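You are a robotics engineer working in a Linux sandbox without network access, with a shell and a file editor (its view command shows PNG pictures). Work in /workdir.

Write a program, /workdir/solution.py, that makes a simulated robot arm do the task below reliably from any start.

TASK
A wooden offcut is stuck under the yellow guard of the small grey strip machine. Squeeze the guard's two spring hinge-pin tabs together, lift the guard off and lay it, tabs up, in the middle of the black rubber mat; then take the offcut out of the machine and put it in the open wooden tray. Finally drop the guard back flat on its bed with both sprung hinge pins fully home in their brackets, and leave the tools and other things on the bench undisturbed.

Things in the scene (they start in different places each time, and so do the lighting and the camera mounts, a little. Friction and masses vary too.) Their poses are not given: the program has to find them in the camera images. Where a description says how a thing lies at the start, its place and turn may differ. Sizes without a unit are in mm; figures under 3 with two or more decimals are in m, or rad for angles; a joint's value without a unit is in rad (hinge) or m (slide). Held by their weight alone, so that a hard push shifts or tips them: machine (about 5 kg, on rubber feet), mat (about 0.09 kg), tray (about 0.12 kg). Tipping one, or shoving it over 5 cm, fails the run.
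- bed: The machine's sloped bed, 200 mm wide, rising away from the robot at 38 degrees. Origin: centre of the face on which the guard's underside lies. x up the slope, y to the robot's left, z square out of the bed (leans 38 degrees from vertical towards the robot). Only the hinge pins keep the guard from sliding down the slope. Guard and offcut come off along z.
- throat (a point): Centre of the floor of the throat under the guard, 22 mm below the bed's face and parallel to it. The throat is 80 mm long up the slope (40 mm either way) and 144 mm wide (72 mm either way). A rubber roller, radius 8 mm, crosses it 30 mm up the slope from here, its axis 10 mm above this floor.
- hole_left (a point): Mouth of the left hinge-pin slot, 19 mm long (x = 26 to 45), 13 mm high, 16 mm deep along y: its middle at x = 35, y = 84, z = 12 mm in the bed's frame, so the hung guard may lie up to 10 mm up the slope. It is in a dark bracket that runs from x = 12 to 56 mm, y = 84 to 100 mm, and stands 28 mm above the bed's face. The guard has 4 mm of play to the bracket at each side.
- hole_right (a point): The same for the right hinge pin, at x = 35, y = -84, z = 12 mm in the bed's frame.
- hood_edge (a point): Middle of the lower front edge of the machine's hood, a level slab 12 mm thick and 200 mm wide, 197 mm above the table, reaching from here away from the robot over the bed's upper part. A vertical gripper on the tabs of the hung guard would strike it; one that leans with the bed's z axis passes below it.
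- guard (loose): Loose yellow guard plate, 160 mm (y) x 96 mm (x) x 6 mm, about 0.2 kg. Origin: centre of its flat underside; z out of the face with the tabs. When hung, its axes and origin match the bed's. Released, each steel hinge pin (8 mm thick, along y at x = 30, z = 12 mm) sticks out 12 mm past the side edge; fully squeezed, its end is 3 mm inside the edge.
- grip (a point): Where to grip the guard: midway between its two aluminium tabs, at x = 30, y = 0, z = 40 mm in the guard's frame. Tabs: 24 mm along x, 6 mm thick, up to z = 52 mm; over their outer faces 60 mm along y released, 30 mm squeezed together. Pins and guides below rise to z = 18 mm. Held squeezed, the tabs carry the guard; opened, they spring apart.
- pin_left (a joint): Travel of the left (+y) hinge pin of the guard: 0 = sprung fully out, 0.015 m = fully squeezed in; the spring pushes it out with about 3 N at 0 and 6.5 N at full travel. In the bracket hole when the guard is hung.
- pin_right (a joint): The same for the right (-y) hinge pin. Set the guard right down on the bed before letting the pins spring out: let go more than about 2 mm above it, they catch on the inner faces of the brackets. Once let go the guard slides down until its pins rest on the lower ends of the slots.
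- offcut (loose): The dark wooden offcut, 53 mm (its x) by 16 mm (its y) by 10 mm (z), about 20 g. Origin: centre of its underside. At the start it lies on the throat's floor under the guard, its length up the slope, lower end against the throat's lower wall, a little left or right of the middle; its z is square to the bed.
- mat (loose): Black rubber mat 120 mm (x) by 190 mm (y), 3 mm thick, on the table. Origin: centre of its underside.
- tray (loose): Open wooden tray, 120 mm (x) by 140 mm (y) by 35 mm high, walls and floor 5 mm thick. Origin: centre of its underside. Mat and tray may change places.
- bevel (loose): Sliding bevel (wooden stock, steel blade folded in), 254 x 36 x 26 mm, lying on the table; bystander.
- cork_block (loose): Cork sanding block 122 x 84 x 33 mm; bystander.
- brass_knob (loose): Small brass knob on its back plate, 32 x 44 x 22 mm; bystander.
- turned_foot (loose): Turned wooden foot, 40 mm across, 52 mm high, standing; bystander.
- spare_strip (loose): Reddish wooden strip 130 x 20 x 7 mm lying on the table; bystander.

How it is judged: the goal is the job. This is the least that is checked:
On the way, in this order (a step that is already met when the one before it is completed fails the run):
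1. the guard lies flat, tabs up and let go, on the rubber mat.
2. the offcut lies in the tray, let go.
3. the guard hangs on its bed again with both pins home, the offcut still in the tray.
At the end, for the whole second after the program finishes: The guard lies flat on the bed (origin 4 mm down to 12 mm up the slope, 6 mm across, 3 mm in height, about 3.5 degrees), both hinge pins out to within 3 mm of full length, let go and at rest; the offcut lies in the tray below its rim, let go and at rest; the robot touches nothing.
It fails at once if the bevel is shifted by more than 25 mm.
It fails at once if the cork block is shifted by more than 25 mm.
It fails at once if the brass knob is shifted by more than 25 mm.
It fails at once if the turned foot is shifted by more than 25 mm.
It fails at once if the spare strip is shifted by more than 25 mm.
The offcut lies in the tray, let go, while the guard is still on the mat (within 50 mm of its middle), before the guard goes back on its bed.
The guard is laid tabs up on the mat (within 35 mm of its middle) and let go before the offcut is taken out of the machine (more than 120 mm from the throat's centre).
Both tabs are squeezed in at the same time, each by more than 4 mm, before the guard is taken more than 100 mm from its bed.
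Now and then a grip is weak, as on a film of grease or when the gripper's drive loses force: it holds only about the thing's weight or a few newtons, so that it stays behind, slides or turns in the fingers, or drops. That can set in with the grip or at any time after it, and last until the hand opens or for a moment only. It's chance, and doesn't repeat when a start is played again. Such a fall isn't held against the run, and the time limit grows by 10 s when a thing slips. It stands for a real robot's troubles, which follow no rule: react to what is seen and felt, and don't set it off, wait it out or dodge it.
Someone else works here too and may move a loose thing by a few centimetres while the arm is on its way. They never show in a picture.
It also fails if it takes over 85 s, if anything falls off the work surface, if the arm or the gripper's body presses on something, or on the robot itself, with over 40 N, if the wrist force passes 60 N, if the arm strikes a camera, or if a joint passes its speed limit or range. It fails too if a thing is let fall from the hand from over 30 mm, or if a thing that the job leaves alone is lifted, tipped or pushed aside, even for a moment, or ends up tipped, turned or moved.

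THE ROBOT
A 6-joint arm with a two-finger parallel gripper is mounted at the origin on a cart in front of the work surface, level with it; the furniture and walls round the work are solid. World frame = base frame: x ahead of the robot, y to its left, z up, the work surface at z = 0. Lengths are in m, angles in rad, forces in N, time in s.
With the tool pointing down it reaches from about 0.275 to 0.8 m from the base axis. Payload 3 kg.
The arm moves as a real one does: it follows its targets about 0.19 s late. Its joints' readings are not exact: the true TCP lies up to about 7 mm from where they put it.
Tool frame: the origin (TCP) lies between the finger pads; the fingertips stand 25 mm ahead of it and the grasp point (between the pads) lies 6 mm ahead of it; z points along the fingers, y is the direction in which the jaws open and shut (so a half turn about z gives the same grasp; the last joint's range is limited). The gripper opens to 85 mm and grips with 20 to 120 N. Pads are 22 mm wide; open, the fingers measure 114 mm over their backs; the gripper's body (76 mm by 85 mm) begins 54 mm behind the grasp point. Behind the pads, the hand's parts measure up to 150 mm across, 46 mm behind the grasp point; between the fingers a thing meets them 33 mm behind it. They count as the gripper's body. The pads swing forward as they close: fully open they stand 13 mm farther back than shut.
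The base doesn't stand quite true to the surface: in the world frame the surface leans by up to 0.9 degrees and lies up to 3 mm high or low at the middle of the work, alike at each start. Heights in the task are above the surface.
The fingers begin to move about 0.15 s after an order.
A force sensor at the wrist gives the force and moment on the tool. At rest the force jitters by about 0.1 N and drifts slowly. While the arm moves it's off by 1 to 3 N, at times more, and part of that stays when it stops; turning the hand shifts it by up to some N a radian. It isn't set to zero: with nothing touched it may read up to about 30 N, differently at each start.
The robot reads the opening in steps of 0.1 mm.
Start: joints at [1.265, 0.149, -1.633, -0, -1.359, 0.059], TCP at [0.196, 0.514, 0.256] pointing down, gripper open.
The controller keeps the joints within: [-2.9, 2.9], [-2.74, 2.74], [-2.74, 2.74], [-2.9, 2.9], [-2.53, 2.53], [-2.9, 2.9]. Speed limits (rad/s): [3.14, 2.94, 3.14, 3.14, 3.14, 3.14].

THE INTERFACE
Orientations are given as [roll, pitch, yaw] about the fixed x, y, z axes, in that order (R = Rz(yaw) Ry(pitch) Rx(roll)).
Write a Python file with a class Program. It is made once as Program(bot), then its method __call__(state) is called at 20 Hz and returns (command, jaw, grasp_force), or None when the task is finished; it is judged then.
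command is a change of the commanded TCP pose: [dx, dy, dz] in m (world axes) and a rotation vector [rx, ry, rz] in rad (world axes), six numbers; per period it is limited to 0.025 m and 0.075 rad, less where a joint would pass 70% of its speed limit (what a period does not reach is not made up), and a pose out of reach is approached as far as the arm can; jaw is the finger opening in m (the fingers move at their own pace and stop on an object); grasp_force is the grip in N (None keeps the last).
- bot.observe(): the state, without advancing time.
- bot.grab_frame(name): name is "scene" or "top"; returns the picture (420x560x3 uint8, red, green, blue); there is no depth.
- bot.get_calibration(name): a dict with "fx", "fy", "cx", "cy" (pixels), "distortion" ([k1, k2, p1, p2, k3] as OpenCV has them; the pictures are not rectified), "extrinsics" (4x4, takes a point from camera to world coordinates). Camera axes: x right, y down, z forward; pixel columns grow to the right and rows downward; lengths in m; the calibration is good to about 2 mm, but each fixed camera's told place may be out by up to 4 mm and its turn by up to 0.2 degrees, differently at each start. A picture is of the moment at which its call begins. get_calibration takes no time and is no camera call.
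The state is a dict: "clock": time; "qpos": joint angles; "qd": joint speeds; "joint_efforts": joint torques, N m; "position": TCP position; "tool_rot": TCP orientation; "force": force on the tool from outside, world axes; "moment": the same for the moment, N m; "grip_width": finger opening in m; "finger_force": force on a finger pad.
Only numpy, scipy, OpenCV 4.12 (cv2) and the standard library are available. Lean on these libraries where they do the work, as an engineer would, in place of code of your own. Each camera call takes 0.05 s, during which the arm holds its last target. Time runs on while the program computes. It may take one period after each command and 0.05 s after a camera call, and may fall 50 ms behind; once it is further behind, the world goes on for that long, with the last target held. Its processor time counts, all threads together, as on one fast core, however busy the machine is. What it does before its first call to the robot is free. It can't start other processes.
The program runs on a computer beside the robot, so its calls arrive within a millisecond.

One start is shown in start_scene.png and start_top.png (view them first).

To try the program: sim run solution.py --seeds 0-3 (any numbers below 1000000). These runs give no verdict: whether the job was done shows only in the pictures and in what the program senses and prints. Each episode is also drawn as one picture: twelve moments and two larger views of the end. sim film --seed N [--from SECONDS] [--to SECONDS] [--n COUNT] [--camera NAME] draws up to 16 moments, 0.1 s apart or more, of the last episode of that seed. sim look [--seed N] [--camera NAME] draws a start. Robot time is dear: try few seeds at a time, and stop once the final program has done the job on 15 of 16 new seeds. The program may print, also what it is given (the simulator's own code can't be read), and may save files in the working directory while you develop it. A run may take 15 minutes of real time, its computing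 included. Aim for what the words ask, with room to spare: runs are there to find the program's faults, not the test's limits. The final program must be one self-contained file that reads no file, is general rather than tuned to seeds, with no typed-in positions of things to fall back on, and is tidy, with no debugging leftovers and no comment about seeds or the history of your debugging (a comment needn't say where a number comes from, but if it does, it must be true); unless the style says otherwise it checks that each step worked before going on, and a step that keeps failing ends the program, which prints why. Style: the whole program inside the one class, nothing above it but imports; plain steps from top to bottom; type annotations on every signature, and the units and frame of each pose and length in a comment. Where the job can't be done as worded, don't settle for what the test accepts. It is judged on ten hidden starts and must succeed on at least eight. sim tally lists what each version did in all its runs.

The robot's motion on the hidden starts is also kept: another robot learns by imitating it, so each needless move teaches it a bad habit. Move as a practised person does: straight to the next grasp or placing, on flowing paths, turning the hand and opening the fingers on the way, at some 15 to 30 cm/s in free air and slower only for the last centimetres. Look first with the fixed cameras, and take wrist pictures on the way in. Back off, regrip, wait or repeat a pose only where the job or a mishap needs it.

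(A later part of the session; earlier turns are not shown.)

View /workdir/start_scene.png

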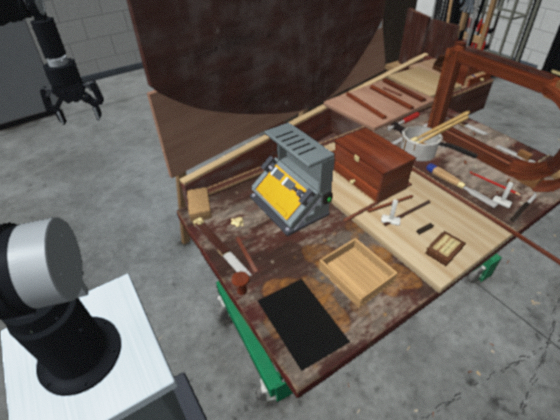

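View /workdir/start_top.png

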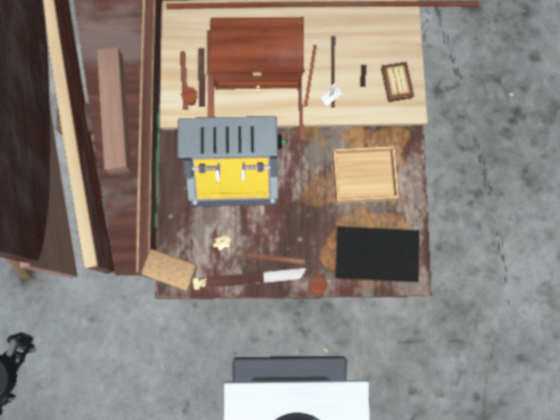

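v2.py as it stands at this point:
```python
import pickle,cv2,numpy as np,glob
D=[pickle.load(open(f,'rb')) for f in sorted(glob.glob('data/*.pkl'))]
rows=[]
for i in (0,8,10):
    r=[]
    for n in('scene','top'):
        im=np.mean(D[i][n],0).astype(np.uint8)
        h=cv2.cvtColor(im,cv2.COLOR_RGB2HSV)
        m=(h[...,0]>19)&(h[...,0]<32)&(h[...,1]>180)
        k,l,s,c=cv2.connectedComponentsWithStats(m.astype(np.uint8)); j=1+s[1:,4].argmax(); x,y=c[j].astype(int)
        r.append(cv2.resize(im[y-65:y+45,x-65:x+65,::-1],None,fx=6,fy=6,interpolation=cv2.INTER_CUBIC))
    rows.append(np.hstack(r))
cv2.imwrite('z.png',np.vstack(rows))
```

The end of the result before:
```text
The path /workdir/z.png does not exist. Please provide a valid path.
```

```bash
cd /workdir; sed -i 's/>180/>160/' v2.py; python3 v2.py
```

View /workdir/z.png

View /workdir/pics/look_1.png

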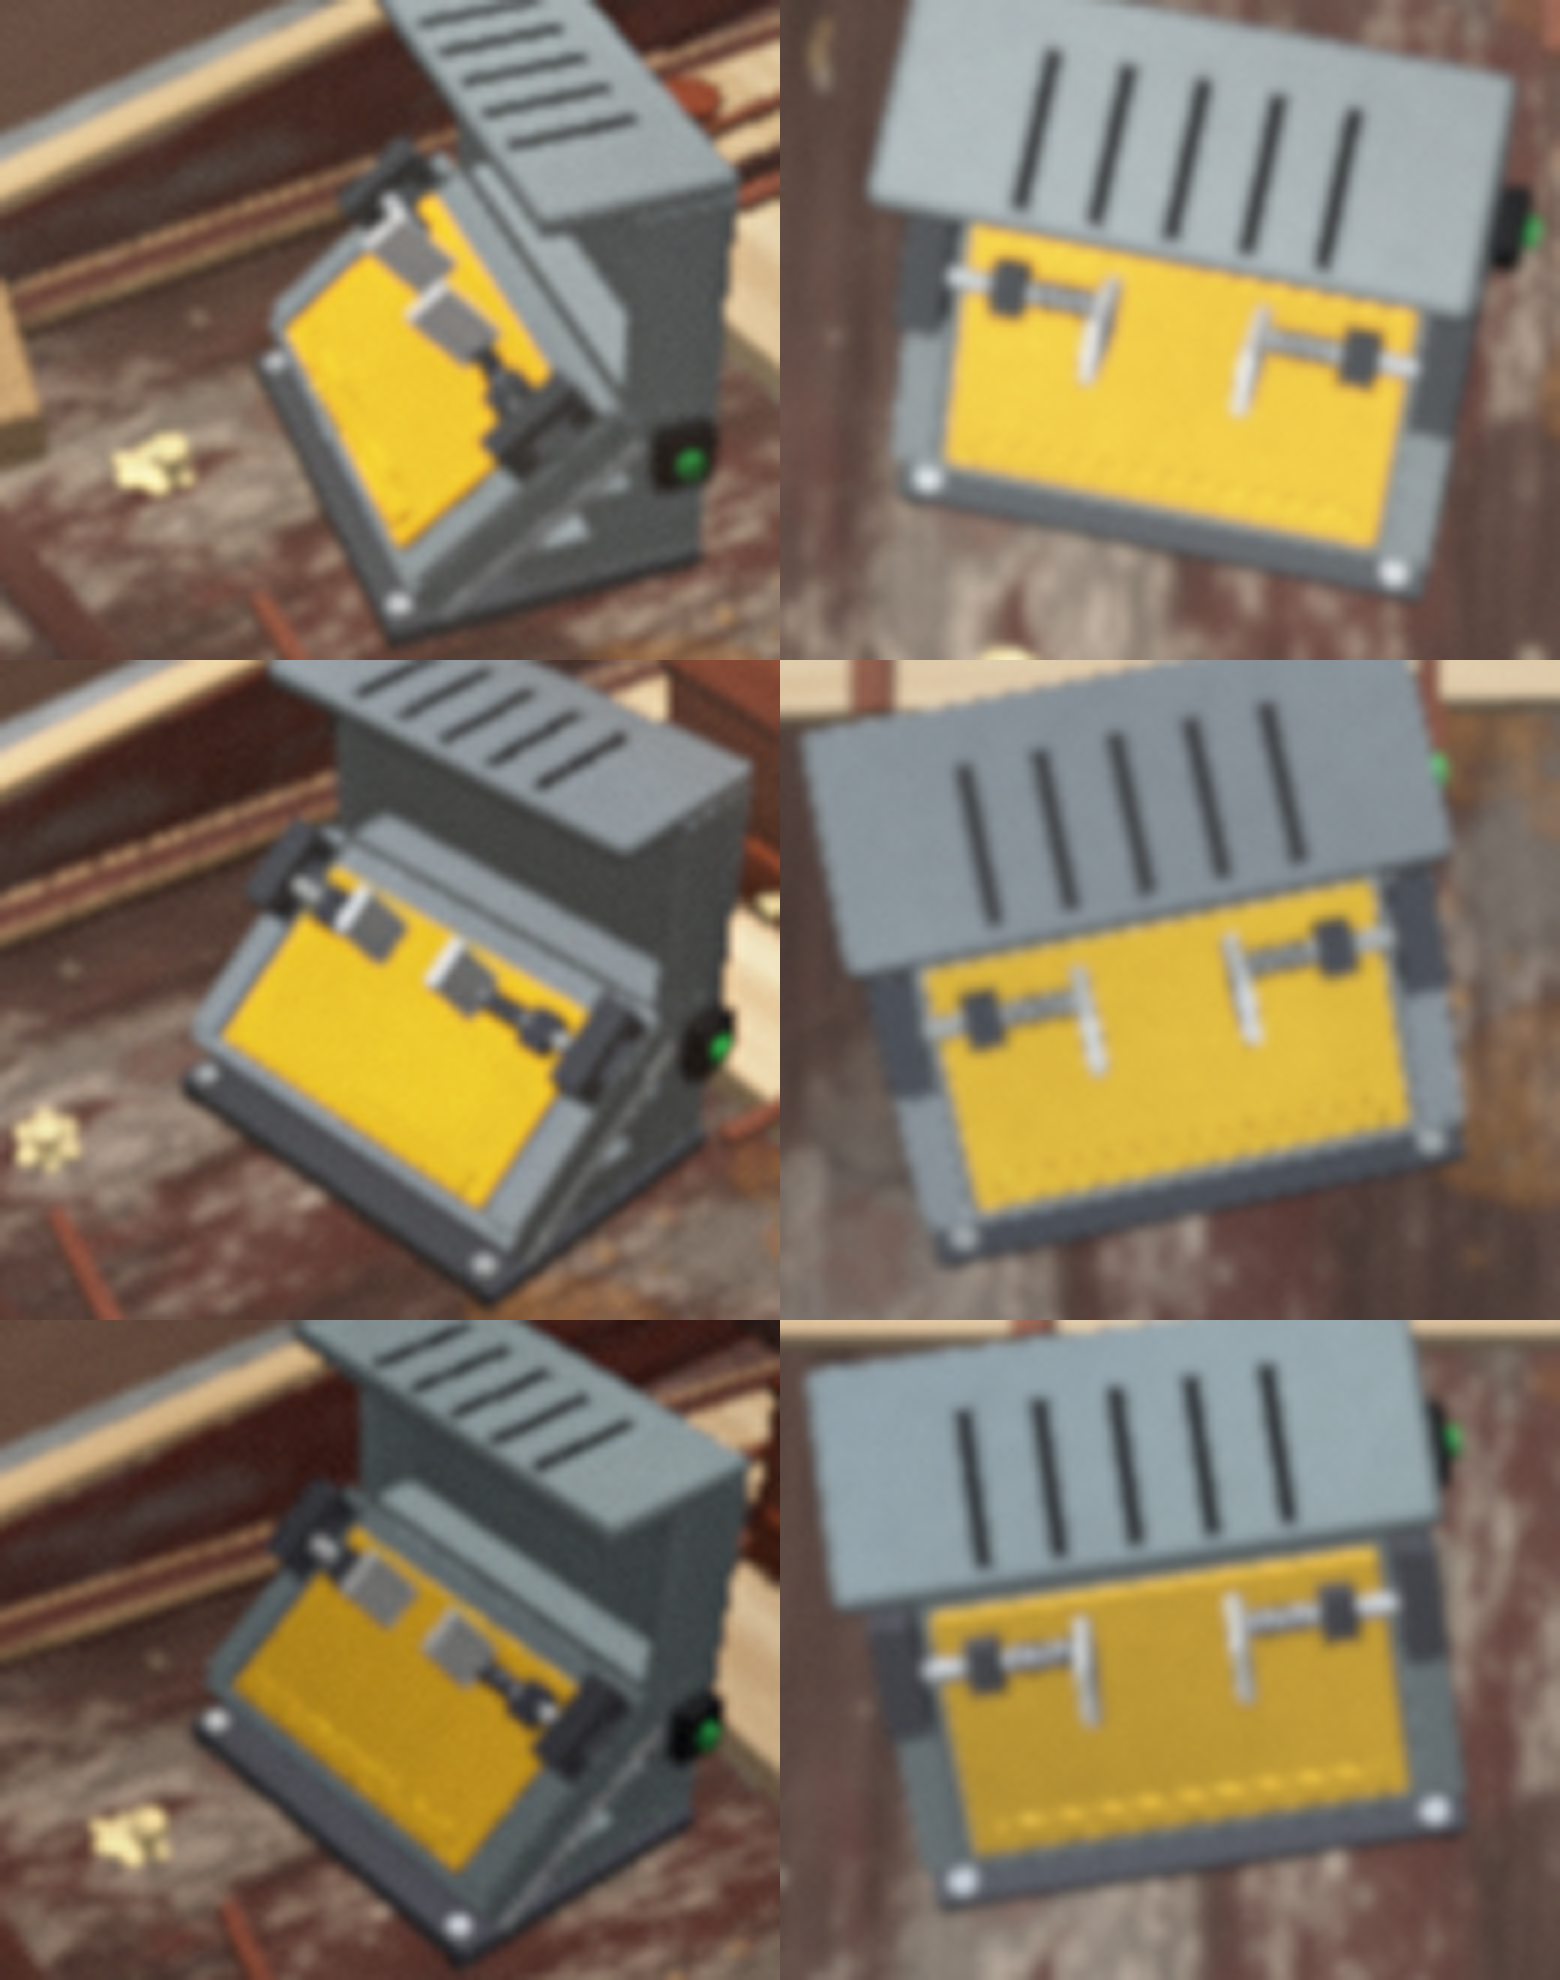

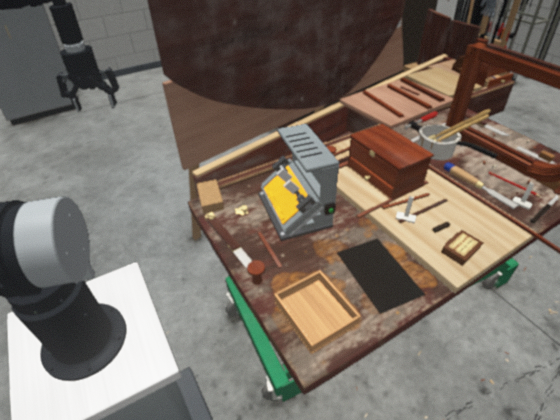

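```bash
cd /workdir; cat > proto.py <<'E'
import pickle,cv2,numpy as np,glob,time,itertools
from scipy.spatial.transform import Rotation as Ro
from scipy.optimize import least_squares
np.set_printoptions(precision=2,suppress=True,linewidth=160)
D=[pickle.load(open(f,'rb')) for f in sorted(glob.glob('data/*.pkl'))]
def proj(c,P):
    E=c['extrinsics'];q=(P-E[:3,3])@E[:3,:3];u=q[...,:2]/q[...,2:];r=(u*u).sum(-1,keepdims=True)
    return u*(1+c['distortion'][0]*r)*[c['fx'],c['fy']]+[c['cx'],c['cy']]
def ray(c,px):
    K=np.array([[c['fx'],0,c['cx']],[0,c['fy'],c['cy']],[0,0,1]])
    u=cv2.undistortPoints(np.array(px,float).reshape(1,1,2),K,c['distortion'])[0,0]
    d=c['extrinsics'][:3,:3]@[*u,1];return c['extrinsics'][:3,3],d/np.linalg.norm(d)
def tri(rs):
    A=sum(np.eye(3)-np.outer(d,d) for o,d in rs);b=sum((np.eye(3)-np.outer(d,d))@o for o,d in rs);return np.linalg.solve(A,b)
def box(*a): return np.array(list(itertools.product(a[0:2],a[2:4],a[4:6])))/1000
def parts(g):
    L=[box(-48,48,-80,80,0,6)]
    for s in(1,-1):
        L+=[box(18,42,s*24,s*30,g[0],52),box(30-g[1],30+g[1],s*g[2],s*g[3],6,18),box(30-g[4],30+g[4],s*30,s*g[2],12-g[4],12+g[4]),box(26.5,33.5,s*g[2],s*84,8.5,15.5),box(12,56,s*84,s*100,0,28)]
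    return np.array(L)
def render(c,P,o,sz,sig,S=4):
    px=(proj(c,P)-o+.5)*S-.5
    im=np.zeros((sz*S,sz*S),np.uint8)
    for i,p in enumerate(np.round(px*16).astype(np.int32)):
        cv2.fillConvexPoly(im,cv2.convexHull(p),255*(i==0),cv2.LINE_8,4)
    return cv2.GaussianBlur(cv2.resize(im,(sz,sz),interpolation=cv2.INTER_AREA).astype(np.float32)/255,(0,0),sig)
if __name__=='__main__':
  out=[];G=[]
  for d in D:
    V=[];rs=[]
    for n in('scene','top'):
        im=np.mean(d[n],0).astype(np.float32);y=im[...,1]-im[...,2]
        m=(y/(im[...,1]+10)>.58)&(im[...,1]>.7*im[...,0])
        k,l,s,c=cv2.connectedComponentsWithStats(m.astype(np.uint8)); j=1+s[1:,4].argmax()
        rs.append(ray(d[n+'_cal'],c[j]));o=c[j].astype(int)-55
        V.append((d[n+'_cal'],o,y[o[1]:o[1]+110,o[0]:o[0]+110]/np.median(y[l==j])))
    p0=tri(rs)
    def res(x,sig,full=False):
        R=Ro.from_euler('xyz',[x[3],x[4]-38,x[5]],degrees=True).as_matrix();r=[]
        g=np.array([8,9,57,69,5.])+(x[7:] if len(x)>7 else 0)
        for k,(c,o,y) in enumerate(V):
            n=np.cross(rs[0][1],rs[1][1]);n/=np.linalg.norm(n)
            m=render(c,parts(g)@R.T+p0+x[:3]/1000+n*x[6]/1000*(k-.5),o,110,np.hypot(.9,sig))
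            r.append(m-(cv2.GaussianBlur(y,(0,0),sig) if sig else y))
        return np.hstack(r) if full else np.hstack(r).ravel()
    x=np.zeros(7)
    for sig in(3,3,3,3,2,2,1,1,0,0,0,0,0,0,0,0):
        if sig==0 and len(x)==7:x=np.r_[x,np.zeros(5)]
        r=res(x,sig);J=np.array([(res(x+e*.6,sig)-res(x-e*.6,sig))/1.2 for e in np.eye(len(x))]).T
        w=1/(1+(r/(.5 if sig else .2))**2);x=x-np.linalg.solve(J.T@(J*w[:,None])+1e-3*np.eye(len(x)),J.T@(w*r))
    print(p0*1000+x[:3],x[3:7],x[7:]+[8,9,57,69,5]);G.append(np.r_[p0*1000+x[:3],x[3:]])
    out.append(res(x,0,True))
  print(np.mean(G,0),np.std(G,0));np.save('G.npy',G)
  cv2.imwrite('z.png',cv2.resize(np.clip(128+200*np.vstack([np.hstack(out[i:i+2]) for i in range(0,12,2)]),0,255).astype(np.uint8),None,fx=3,fy=3,interpolation=cv2.INTER_NEAREST))
E
python3 proto.py
```

View /workdir/z.png

```text
[559.35 117.57  65.24] [ -0.65  -1.74 -10.8   -2.66] [ 9.22  8.17 57.13 68.78  3.53]
[579.51 169.58  62.55] [-0.27 -2.06 -9.19 -5.77] [ 9.6   8.48 57.19 68.96  3.74]
[555.89 191.3   59.87] [ 0.04 -1.43  7.72  5.8 ] [10.18  8.4  57.18 68.8   3.46]
[532.87 184.28  64.57] [-1.16 -2.24  2.56 -1.41] [10.27  8.32 57.2  68.84  3.64]
[587.64 173.28  60.06] [-0.95 -2.13 -3.45  1.23] [ 9.99  8.42 57.14 68.87  3.77]
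[551.5  161.56  69.69] [-0.36 -2.42  7.91  1.48] [10.06  8.48 56.53 68.63  3.74]
[524.95 126.48  64.3 ] [-0.87 -2.17 -4.46 -1.58] [ 9.83  8.13 57.12 68.75  3.59]
[567.33  85.08  63.84] [-0.58 -1.36 -2.57  3.09] [11.17  8.12 57.42 68.81  3.62]
[590.22  78.31  63.36] [-0.24 -2.17 11.45  2.01] [ 9.56  8.68 56.81 68.92  3.66]
[544.99  24.81  64.36] [ 0.3  -2.19  6.26 -6.  ] [ 9.01  8.68 57.13 69.03  3.67]
[572.96 128.67  62.07] [-0.65 -1.43  9.63  1.41] [ 9.49  8.82 56.85 69.16  3.9 ]
[580.64  80.16  66.77] [-0.08 -1.56 -8.01  1.64] [10.2   8.35 57.05 68.39  3.56]
[562.32 126.75  63.89  -0.46  -1.91   0.59  -0.06   1.88  -0.58   0.06  -0.17  -1.34] [20.25 49.51  2.59  0.41  0.36  7.59  3.37  0.54  0.21  0.22  0.19  0.11]
```

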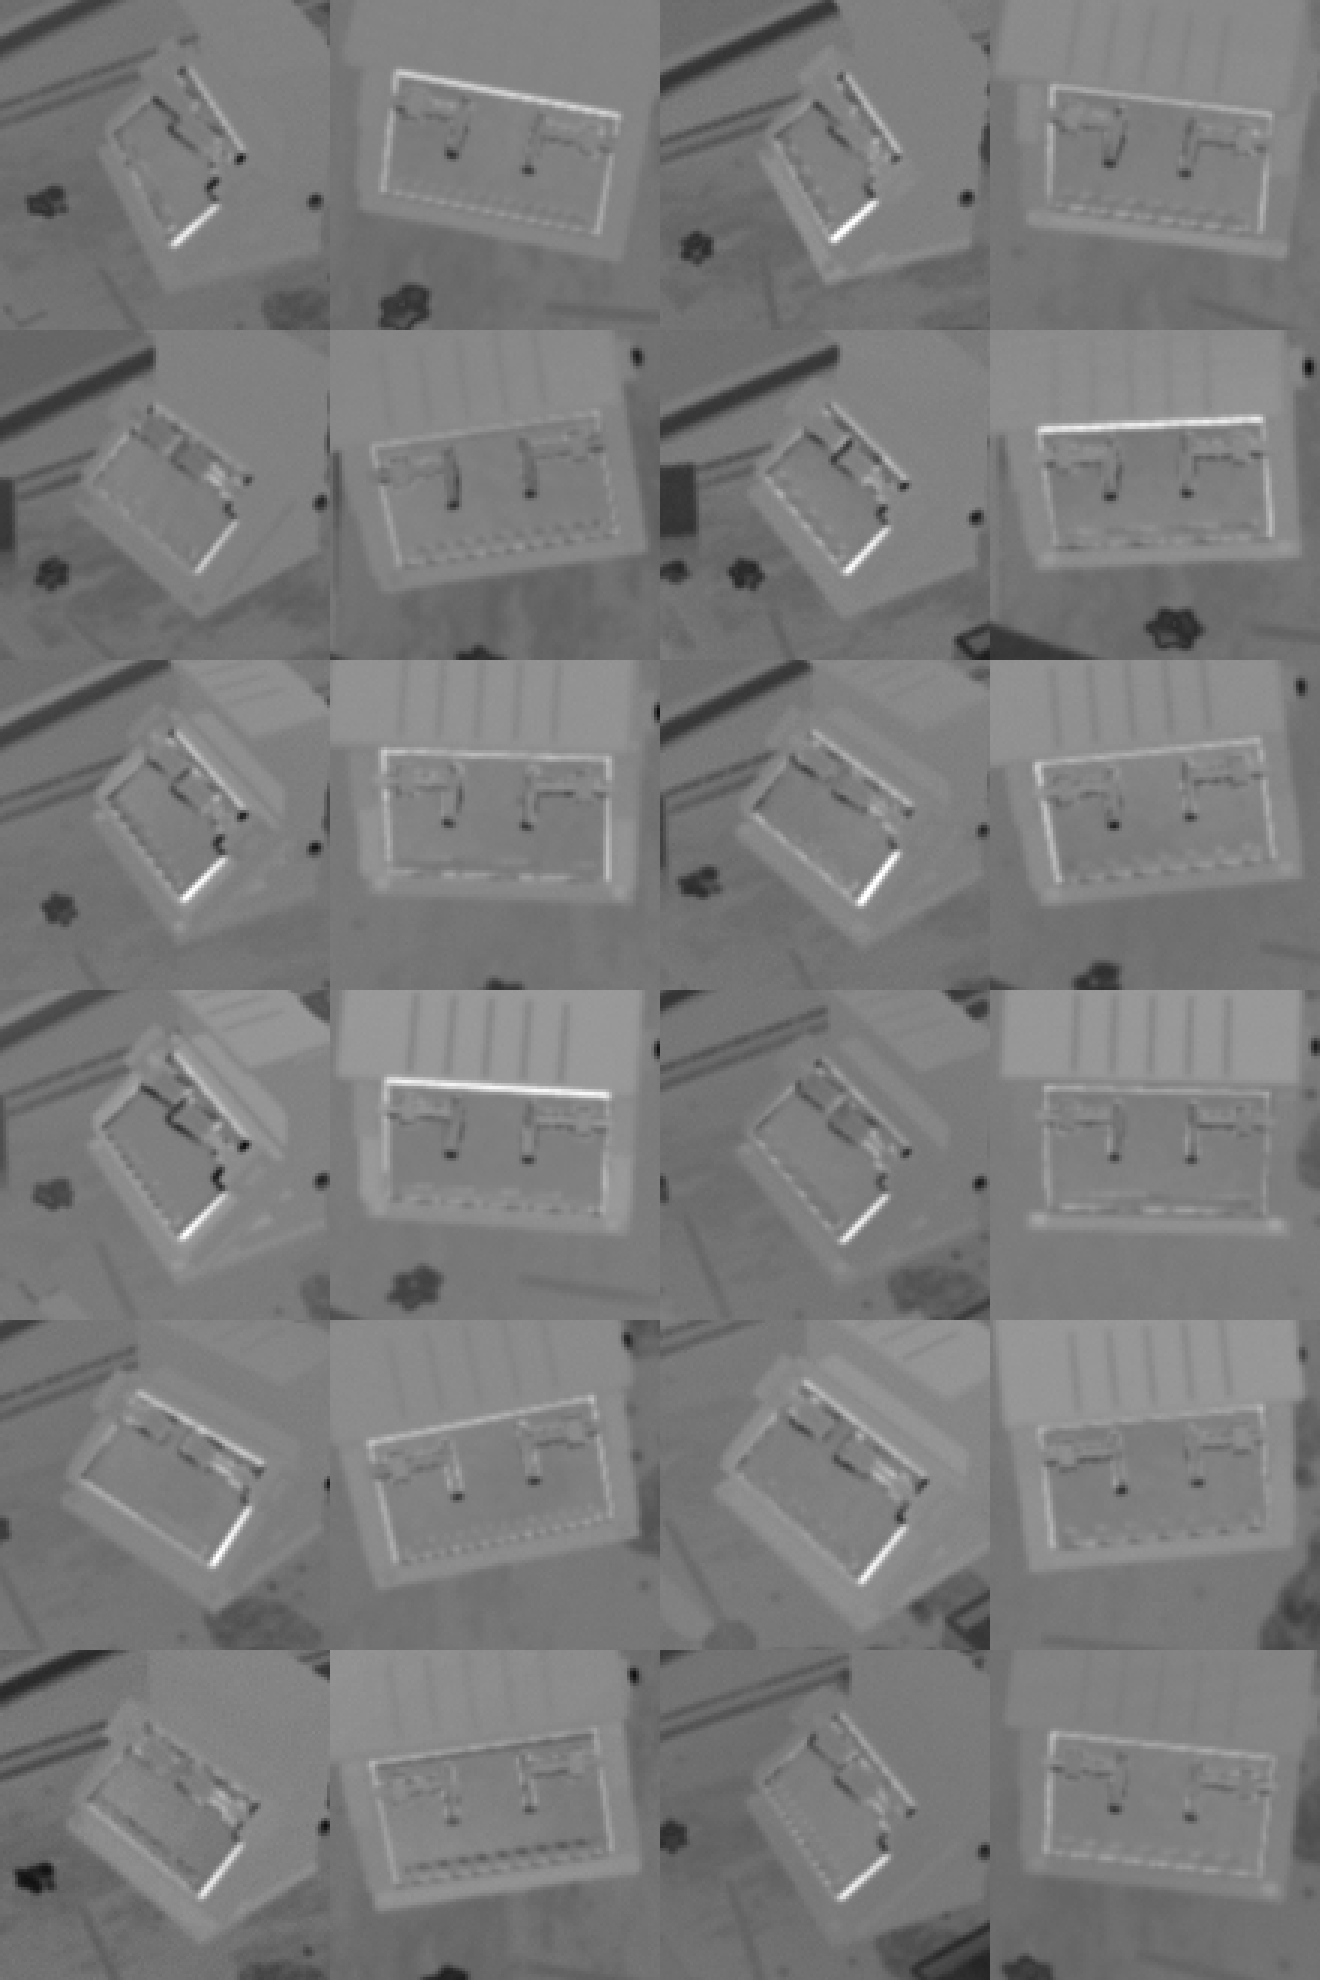

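```bash
cd /workdir; cat > proto2.py <<'E'
from proto import *
B=Ro.from_euler('y',-38,degrees=True).as_matrix()
def parts(g):
    L=[box(-48,48,-80,80,0,6),box(-48,48,-80,80,6,6)]
    for s in(1,-1):
        L+=[box(18,42,s*24,s*30,g[0],g[5]),box(30-g[1],30+g[1],s*g[2],s*g[3],6,18),box(30-g[4],30+g[4],s*30,s*g[2],12-g[4],12+g[4]),box(26.5,33.5,s*g[2],s*84,8.5,15.5),box(12,56,s*84,s*100,0,28)]
    L.append(box(g[6],100,-100,100,131,143)@B)
    return np.array(L)
def render(c,P,o,sz,sig,side,S=8):
    px=(proj(c,P)-o+.5)*S-.5
    im=np.zeros((sz*S,sz*S),np.uint8)
    for i,p in enumerate(np.round(px*16).astype(np.int32)):
        cv2.fillConvexPoly(im,cv2.convexHull(p),255*(i==1)+int(side)*(i==0),cv2.LINE_8,4)
    return cv2.GaussianBlur(cv2.resize(im,(sz,sz),interpolation=cv2.INTER_AREA).astype(np.float32)/255,(0,0),sig)
g0=np.array([8,8,57,69,4.,52,12,4,4,9])
out=[];G=[]
for d in D:
    V=[];rs=[]
    for n in('scene','top'):
        im=np.mean(d[n],0).astype(np.float32);y=im[...,1]-im[...,2]
        m=(y/(im[...,1]+10)>.58)&(im[...,1]>.7*im[...,0])
        k,l,s,c=cv2.connectedComponentsWithStats(m.astype(np.uint8)); j=1+s[1:,4].argmax()
        rs.append(ray(d[n+'_cal'],c[j]));o=c[j].astype(int)-55
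        V.append((d[n+'_cal'],o,y[o[1]:o[1]+110,o[0]:o[0]+110]/np.median(y[l==j])))
    p0=tri(rs)
    def res(x,sig,full=False):
        R=Ro.from_euler('xyz',[x[3],x[4]-38,x[5]],degrees=True).as_matrix();r=[]
        g=g0+(x[7:] if len(x)>7 else 0)
        for k,(c,o,y) in enumerate(V):
            n=np.cross(rs[0][1],rs[1][1]);n/=np.linalg.norm(n)
            m=render(c,parts(g)@R.T+p0+x[:3]/1000+n*x[6]/1000*(k-.5),o,110,np.hypot(g[9]/10,sig),g[7+k]*25)
            r.append(m-(cv2.GaussianBlur(y,(0,0),sig) if sig else y))
        return np.hstack(r) if full else np.hstack(r).ravel()
    x=np.zeros(7)
    for sig in(3,3,3,3,2,2,1,1,0,0,0,0,0,0,0,0):
        if sig==0 and len(x)==7:x=np.r_[x,0*g0]
        r=res(x,sig);J=np.array([(res(x+e*.6,sig)-res(x-e*.6,sig))/1.2 for e in np.eye(len(x))]).T
        w=1/(1+(r/(.5 if sig else .2))**2);x=x-np.linalg.solve(J.T@(J*w[:,None])+1e-3*np.eye(len(x)),J.T@(w*r))
    print(p0*1000+x[:3],x[3:7],x[7:]+g0);G.append(np.r_[p0*1000+x[:3],x[3:7],x[7:]+g0])
    out.append(res(x,0,True))
print(np.mean(G,0),np.std(G,0),sep='\n');np.save('G.npy',G)
cv2.imwrite('z.png',cv2.resize(np.clip(128+200*np.vstack([np.hstack(out[i:i+2]) for i in range(0,6,2)]),0,255).astype(np.uint8),None,fx=3,fy=3,interpolation=cv2.INTER_NEAREST))
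# rectified hood and table
t=[];u=[]
for d,g in zip(D,G):
    R=Ro.from_euler('z',g[5],degrees=True).as_matrix()
    X,Y=np.meshgrid(np.arange(120,-20,-.5),np.arange(120,-120,-.5),indexing='ij')
    P=(np.stack([X,Y,0*X+209-66],-1)@R.T+g[:3])/1000
    t.append(np.hstack([cv2.remap(d[n][0],proj(d[n+'_cal'],P).astype(np.float32),None,cv2.INTER_LINEAR) for n in('top','scene')]))
cv2.imwrite('h.png',np.vstack(t[:4])[...,::-1])
E
python3 proto2.py
```

View /workdir/z.png

View /workdir/h.png

```text
[559.89 117.56  64.37] [ -0.23  -0.87 -11.01  -2.62] [10.53  8.37 56.84 68.97  3.65 51.19 17.87  1.07 -6.54  8.92]
[579.91 169.41  62.23] [-0.34 -0.76 -9.22 -6.15] [10.98  8.77 57.05 69.29  3.89 51.66 16.64 -2.29 -5.26  8.72]
[556.07 191.36  59.32] [-0.11 -0.84  7.84  5.77] [10.62  8.59 57.02 68.99  3.57 50.26 15.12  5.08 15.87  9.1 ]
[533.36 184.39  63.67] [-1.02 -1.61  2.52 -1.11] [10.28  8.5  57.03 68.99  3.73 50.29 17.08 -4.6  -9.05  8.32]
[588.25 173.33  58.9 ] [-0.8  -0.9  -3.49  0.94] [ 10.9    8.85  57.13  68.97   3.93  52.53  14.94  -6.21 -12.01   8.56]
[551.66 161.6   69.4 ] [-0.6  -1.04  7.96  0.58] [ 10.7    8.93  56.72  68.82   3.98  51.48  15.36  -3.65 -14.12   9.23]
[525.54 126.59  62.99] [-0.5  -1.6  -4.6  -1.34] [10.04  8.31 56.83 68.92  3.7  51.34 16.44 -0.66 -7.7   8.13]
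[567.57  85.09  63.52] [-0.48 -0.86 -2.56  3.09] [11.2   8.35 57.16 68.73  3.71 50.96 13.93  1.08  8.75  9.14]
[590.43  78.49  62.95] [ 0.02 -1.48 11.38  1.65] [10.06  8.89 56.67 69.25  3.77 52.76 14.73 -2.64  5.73  8.9 ]
[545.3   24.77  63.7 ] [ 0.18 -1.44  6.31 -6.13] [10.5   8.84 56.92 69.18  3.79 51.92 16.1  -7.17  8.7   8.27]
[573.21 128.74  61.6 ] [-0.43 -0.92  9.59  1.55] [10.08  8.98 56.7  69.34  4.04 52.28 12.68 -1.04 13.66  8.55]
[580.93  80.1   66.39] [ 0.05 -1.08 -8.06  1.56] [10.5   8.51 56.79 68.62  3.63 51.86 14.85  1.59  8.53  9.15]
[562.68 126.79  63.25  -0.36  -1.12   0.56  -0.18  10.53   8.66  56.91  69.01   3.78  51.54  15.48  -1.62   0.55   8.75]
[20.21 49.52  2.7   0.34  0.31  7.64  3.37  0.36  0.23  0.16  0.22  0.14  0.76  1.37  3.38 10.2   0.36]
```

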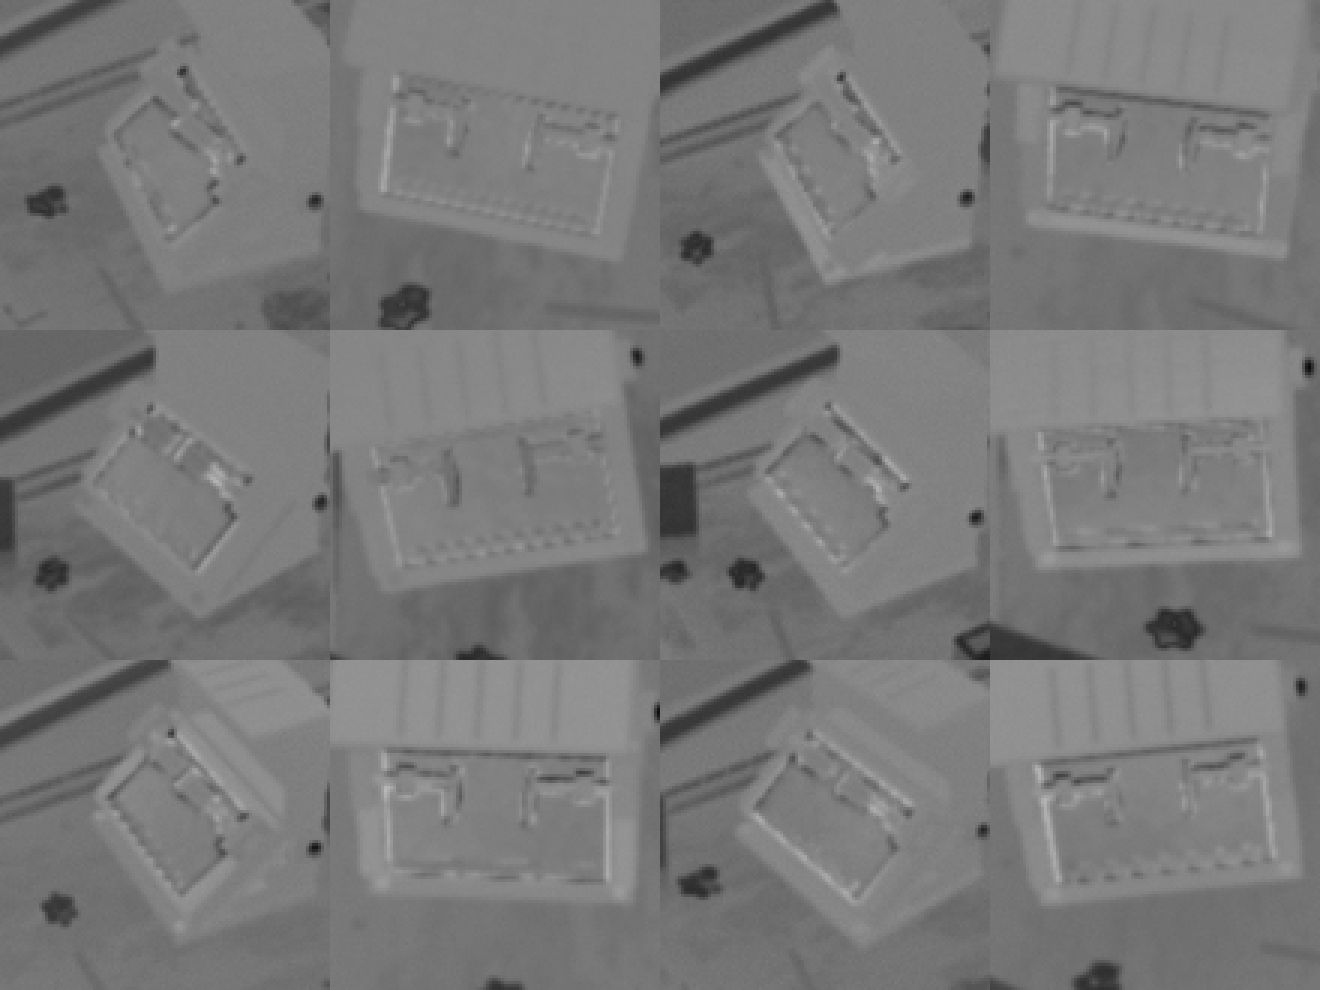

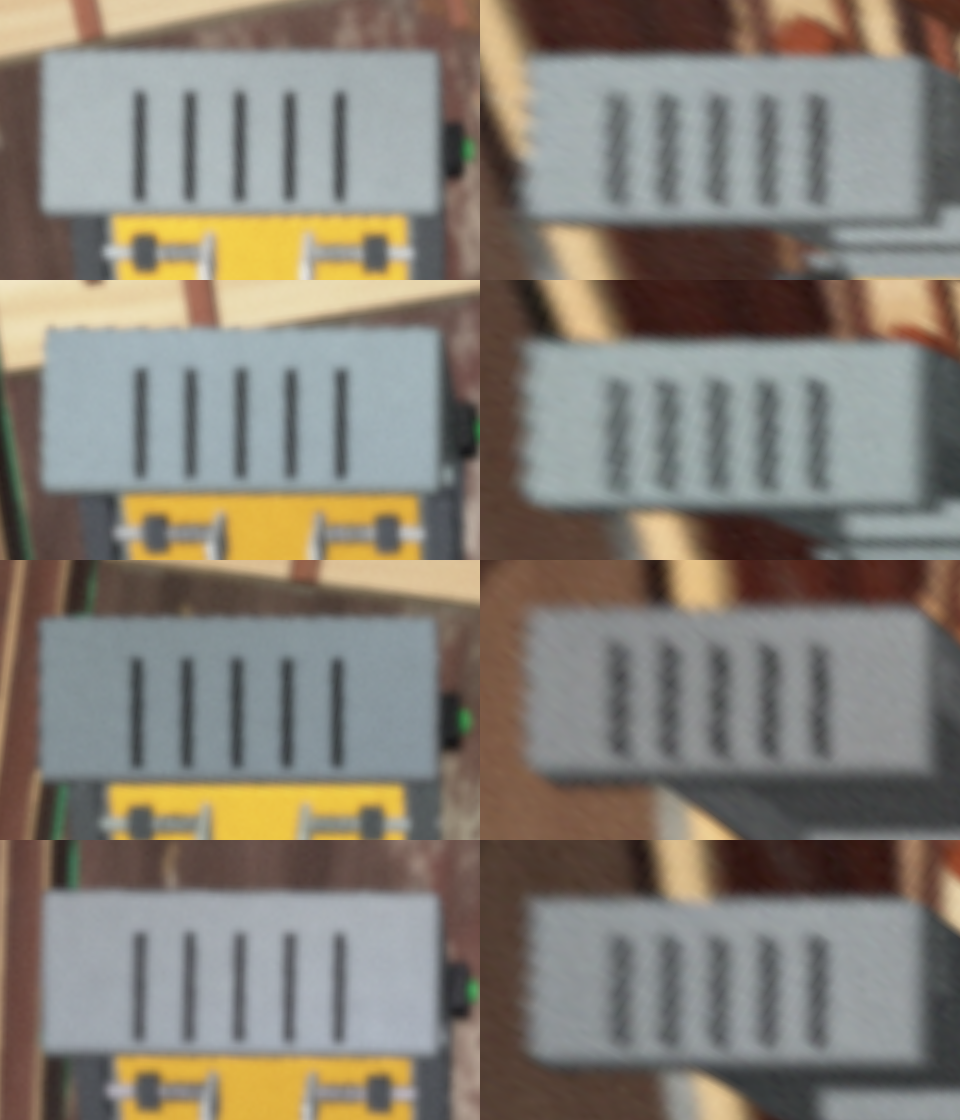

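```bash
cd /workdir; mkdir -p logs; cat > kin.py <<'E'
import numpy as np, pickle
from scipy.spatial.transform import Rotation as Ro
class Program:
    def __init__(s, bot):
        s.bot=bot; s.g=s.run(); s.log=[]; s.fr=[]
    def __call__(s, st):
        s.st=st; c=next(s.g,None); s.log.append((st,c))
        if c is None: pickle.dump((s.log,s.fr),open('/workdir/logs/kin.pkl','wb'))
        return c
    def run(s):
        p=s.st['position'].copy();R=Ro.from_euler('xyz',s.st['tool_rot'])
        bed=Ro.from_euler('xyz',[0,-38,-11],degrees=True);o=np.array([.56,.1176,.064])
        F=Ro.from_euler('y',180,degrees=True)
        F=min([F,F*Ro.from_euler('z',np.pi)],key=lambda f:(bed*f*R.inv()).magnitude());print(F.as_matrix())
        for p1,R1,T,j in [(np.array([.42,.25,.25]),Ro.from_euler('xyz',[10,-15,10],degrees=True)*F,2,.075),(o+bed.apply([.03,0,.14]),bed*F,2,.075),(o+bed.apply([.03,0,.10]),bed*F,.7,.03),(np.array([.42,-.15,.14]),F,2.5,.08)]:
            n=int(T*20);u=np.linspace(0,1,n+1);u=u**3*(10-15*u+6*u*u);rv=(R1*R.inv()).as_rotvec()
            for d in np.diff(u): yield np.r_[(p1-p)*d,rv*d],j,40
            p,R=p1,R1
            for i in range(14): yield np.zeros(6),j,40
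            print(p,s.st['position'],(Ro.from_euler('xyz',s.st['tool_rot'])*R.inv()).as_rotvec(),s.st['qpos'],s.st['force'])
            s.fr.append((s.st,s.bot.grab_frame('scene'),s.bot.grab_frame('top')))
E
sim run kin.py --seeds 0-0; cat > kfit.py <<'E'
from proto import *
np.set_printoptions(precision=4)
L,fr=pickle.load(open('logs/kin.pkl','rb'))
q=np.array([s['qpos'] for s,c in L]);P=np.array([s['position'] for s,c in L]);R=Ro.from_euler('xyz',[s['tool_rot'] for s,c in L])
best=[]
for sg in itertools.product([1,-1],repeat=5):
  for ax in ('zyyzyz','zyyxyx','zyyyzy','zyyyxz','zyyyzx','zyyxyz'):
    M=Ro.identity(len(q))
    for a,s,x in zip(ax,(1,)+sg,q.T): M=M*Ro.from_euler(a,s*x)
    E=M.inv()*R;best.append(((E*E.mean().inv()).magnitude().max(),ax,sg,E.mean().as_matrix()))
best.sort(key=lambda b:b[0]);print(best[:2])
_,ax,sg,E=best[0];M=Ro.identity(len(q));A=[]
for a,s,x in zip(ax,(1,)+sg,q.T): M=M*Ro.from_euler(a,s*x);A.append(M.as_matrix())
A=np.concatenate(A,2).reshape(-1,18);x=np.linalg.lstsq(A,P.ravel(),rcond=1e-6)[0];print(x.reshape(6,3),abs(A@x-P.ravel()).max())
cv2.imwrite('z.png',np.vstack([np.hstack(f[1:]) for f in fr])[...,::-1])
C=P[0]+np.cumsum([c[0][:3] for s,c in L[:-1]],0)
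for i in range(105,175,2): print(L[i][0]['clock'],C[i-1],P[i]-C[i-1],L[i][0]['grip_width'],L[i][0]['force'],L[i][0]['moment'])
E
python3 kfit.py
```

View /workdir/z.png

```text
seed 0: ran (11.7 s)
  peaks (forces smoothed over 0.04 s; joint_speed as a share of its limit): {'wrist_N': 0.6, 'joint_speed': 0.42}
  printed:
    [[ 1.00000000e+00  1.22464680e-16  1.22464680e-16]
     [ 1.22464680e-16 -1.00000000e+00  0.00000000e+00]
     [ 1.22464680e-16  1.49975978e-32 -1.00000000e+00]]
    [0.42 0.25 0.25] [0.42007797 0.25026742 0.25096941] [ 6.35546000e-04 -1.73813930e-03 -5.55855512e-05] [ 0.56533816 -0.24243393 -2.04353413  0.07351671 -1.0326417   0.33980799] [ 4.72767529  3.32441063 -7.76467362]
    [0.49859698 0.12953554 0.19279135] [0.49870264 0.12977666 0.19337754] [-6.32973614e-05 -1.12276304e-03  3.32547892e-07] [ 0.52658878 -0.24987827 -2.34595911 -0.73553541 -0.64946586  1.22754823] [ 4.45070583  1.78359316 -6.30779248]
    [0.52277098 0.12483659 0.16127092] [0.5229019  0.12513386 0.16219797] [ 1.48050038e-04 -1.67617544e-03  5.80719333e-05] [ 0.47648539 -0.13851347 -2.32897546 -0.81599024 -0.55213544  1.29193346] [ 4.44249217  2.30526653 -6.20544124]
    [ 0.42 -0.15  0.14] [ 0.42012566 -0.14967714  0.14052418] [ 2.57345491e-04 -1.18678978e-03 -7.40855248e-05] [-2.69998866e-01 -1.71876936e-02 -2.05188009e+00  6.31587944e-04
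     -1.10582516e+00 -2.70207678e-01] [ 5.05509181  2.05518383 -8.01302226]
seed 0 drawn, picture: /workdir/pics/film_13_0.png
1 run
[(np.float64(9.46158722595268e-16), 'zyyzyz', (1, -1, 1, -1, 1), array([[-1., -0.,  0.],
       [ 0., -1.,  0.],
       [ 0.,  0.,  1.]])), (np.float64(0.31683425362943823), 'zyyxyz', (1, 1, -1, 1, 1), array([[-0.9906, -0.0054, -0.1369],
       [-0.0168, -0.987 ,  0.1601],
       [-0.1359,  0.1609,  0.9776]]))]
[[ 0.      0.006   0.283 ]
 [-0.      0.006   0.3768]
 [-0.      0.006   0.2522]
 [-0.     -0.0252  0.2521]
 [-0.     -0.0252  0.1468]
 [ 0.      0.      0.1468]] 8.326672684688674e-16
5.35 [0.4986 0.1295 0.1928] [0.0001 0.0003 0.0007] 0.074947 [ 4.5758  1.9875 -6.0012] [0.1072 0.4432 0.0224]
5.45 [0.4986 0.1295 0.1928] [0.0001 0.0002 0.0006] 0.074947 [ 4.4702  1.8589 -6.1052] [0.0953 0.4433 0.0187]
5.65 [0.4987 0.1295 0.1927] [0.     0.0003 0.0007] 0.074947 [ 4.4472  1.8901 -6.1224] [0.1003 0.4428 0.0191]
5.75 [0.5003 0.1292 0.1906] [-0.0016  0.0005  0.0027] 0.074947 [ 4.6194  1.7531 -6.0314] [0.1043 0.4322 0.023 ]
5.85 [0.5046 0.1284 0.185 ] [-0.0052  0.0012  0.0073] 0.062132999999999994 [ 4.6408  1.9446 -6.1006] [0.1035 0.4289 0.0306]
5.95 [0.5107 0.1272 0.177 ] [-0.0092  0.0018  0.0115] 0.047233 [ 5.4738  1.8508 -5.3867] [0.0986 0.4251 0.022 ]
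6.05 [0.5168 0.126  0.169 ] [-0.0119  0.0015  0.012 ] 0.031886 [ 4.6278  2.0941 -5.7726] [0.1065 0.4328 0.0249]
6.15 [0.5211 0.1252 0.1635] [-0.0117  0.0005  0.0084] 0.029948999999999996 [ 4.1651  2.1186 -5.8844] [0.1054 0.4621 0.0142]
6.25 [0.5227 0.1249 0.1614] [-0.0073  0.0001  0.0045] 0.029948999999999996 [ 4.1147  1.5534 -6.2745] [0.1091 0.4404 0.0316]
6.35 [0.5228 0.1248 0.1613] [-0.0032 -0.0003  0.0011] 0.029948999999999996 [ 4.7214  1.902  -5.994 ] [0.096  0.4301 0.0274]
6.45 [0.5228 0.1248 0.1613] [-0.0013 -0.0004 -0.    ] 0.029948999999999996 [ 4.6878  2.0548 -6.3283] [0.1018 0.44   0.0215]
6.55 [0.5228 0.1248 0.1613] [-0.0005 -0.0001  0.0003] 0.029948999999999996 [ 4.2675  1.6033 -6.2377] [0.0945 0.4395 0.0209]
6.65 [0.5228 0.1248 0.1613] [-0.0001  0.0001  0.0006] 0.029948999999999996 [ 4.6993  1.9358 -6.2129] [0.1051 0.4324 0.0293]
6.75 [0.5228 0.1248 0.1613] [0.     0.0002 0.0008] 0.029948999999999996 [ 4.6786  2.1354 -6.095 ] [0.1075 0.4438 0.0279]
6.85 [0.5228 0.1248 0.1613] [0.0001 0.0003 0.0009] 0.029948999999999996 [ 4.6409  2.098  -6.1179] [0.1064 0.4522 0.0252]
6.95 [0.5228 0.1248 0.1613] [0.0001 0.0003 0.0009] 0.029948999999999996 [ 4.4023  2.2176 -6.0894] [0.1061 0.4548 0.0313]
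7.15 [0.5228 0.1248 0.1613] [0.     0.0003 0.0004] 0.029948999999999996 [ 4.4836  2.3805 -5.9492] [0.1112 0.4452 0.0309]
7.25 [0.5226 0.1243 0.1612] [0.0002 0.0008 0.0002] 0.029948999999999996 [ 4.4549  2.2973 -6.1959] [0.1091 0.4411 0.0339]
7.35 [0.5219 0.1225 0.1611] [0.0009 0.0024 0.0004] 0.04321 [ 4.7532  2.3095 -5.7578] [0.1039 0.4476 0.0342]
7.45 [0.5205 0.1188 0.1608] [0.0025 0.0048 0.0005] 0.058109999999999995 [ 4.7108  2.5128 -6.0722] [0.1013 0.4205 0.0287]
7.55 [0.5183 0.1128 0.1603] [ 0.0033  0.0083 -0.0013] 0.072265 [ 5.2467  2.4757 -6.8335] [0.1172 0.4518 0.0359]
7.65 [0.5151 0.1044 0.1597] [ 0.0048  0.0128 -0.0017] 0.080013 [ 4.3266  1.9735 -6.5469] [0.1204 0.4168 0.031 ]
7.75 [0.511  0.0934 0.1588] [ 0.0069  0.018  -0.0012] 0.080013 [ 4.1836  2.5144 -5.9493] [0.1065 0.4041 0.028 ]
7.85 [0.506  0.08   0.1578] [ 0.0088  0.0228 -0.0011] 0.080013 [ 5.5955  2.5993 -5.9217] [0.1105 0.3799 0.026 ]
7.95 [0.5002 0.0644 0.1566] [ 0.0105  0.0267 -0.0005] 0.080013 [ 4.2345  2.6514 -5.8482] [0.093  0.3753 0.0323]
8.05 [0.4936 0.0469 0.1552] [0.0122 0.0301 0.    ] 0.080013 [ 4.5319  2.9828 -7.4329] [0.1018 0.338  0.0285]
8.15 [0.4865 0.0279 0.1538] [0.0136 0.0329 0.0004] 0.080013 [ 3.5205  1.1948 -6.8928] [0.0829 0.3129 0.0136]
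8.25 [0.4791 0.0079 0.1522] [0.0147 0.035  0.0007] 0.080013 [ 5.4019  1.3177 -6.8984] [0.0848 0.2914 0.0117]
8.35 [ 0.4714 -0.0126  0.1506] [0.0155 0.0363 0.001 ] 0.080013 [ 3.8348  0.6005 -6.3501] [0.0658 0.2551 0.0002]
8.45 [ 0.4637 -0.0331  0.149 ] [0.0163 0.0368 0.0029] 0.080013 [ 3.3494  1.8432 -6.7397] [ 0.0702  0.2136 -0.0011]
8.55 [ 0.4562 -0.0531  0.1475] [0.017  0.0365 0.0053] 0.080013 [ 5.5858  1.4478 -7.3642] [ 0.0596  0.1619 -0.0075]
8.65 [ 0.4491 -0.0721  0.146 ] [0.0168 0.0352 0.0055] 0.080013 [ 4.9434 -0.5894 -8.722 ] [ 0.0473  0.1245 -0.0142]
8.75 [ 0.4426 -0.0896  0.1447] [0.0159 0.033  0.0051] 0.080013 [ 6.7544  2.6604 -6.8994] [ 0.0377  0.0814 -0.0155]
8.85 [ 0.4368 -0.1052  0.1435] [0.0148 0.03   0.0048] 0.080013 [ 3.7925  2.8125 -8.846 ] [ 0.028   0.0395 -0.0241]
8.95 [ 0.4318 -0.1186  0.1424] [0.0134 0.0263 0.0044] 0.080013 [ 2.941   0.8025 -8.4388] [ 0.0078  0.0151 -0.0178]
```

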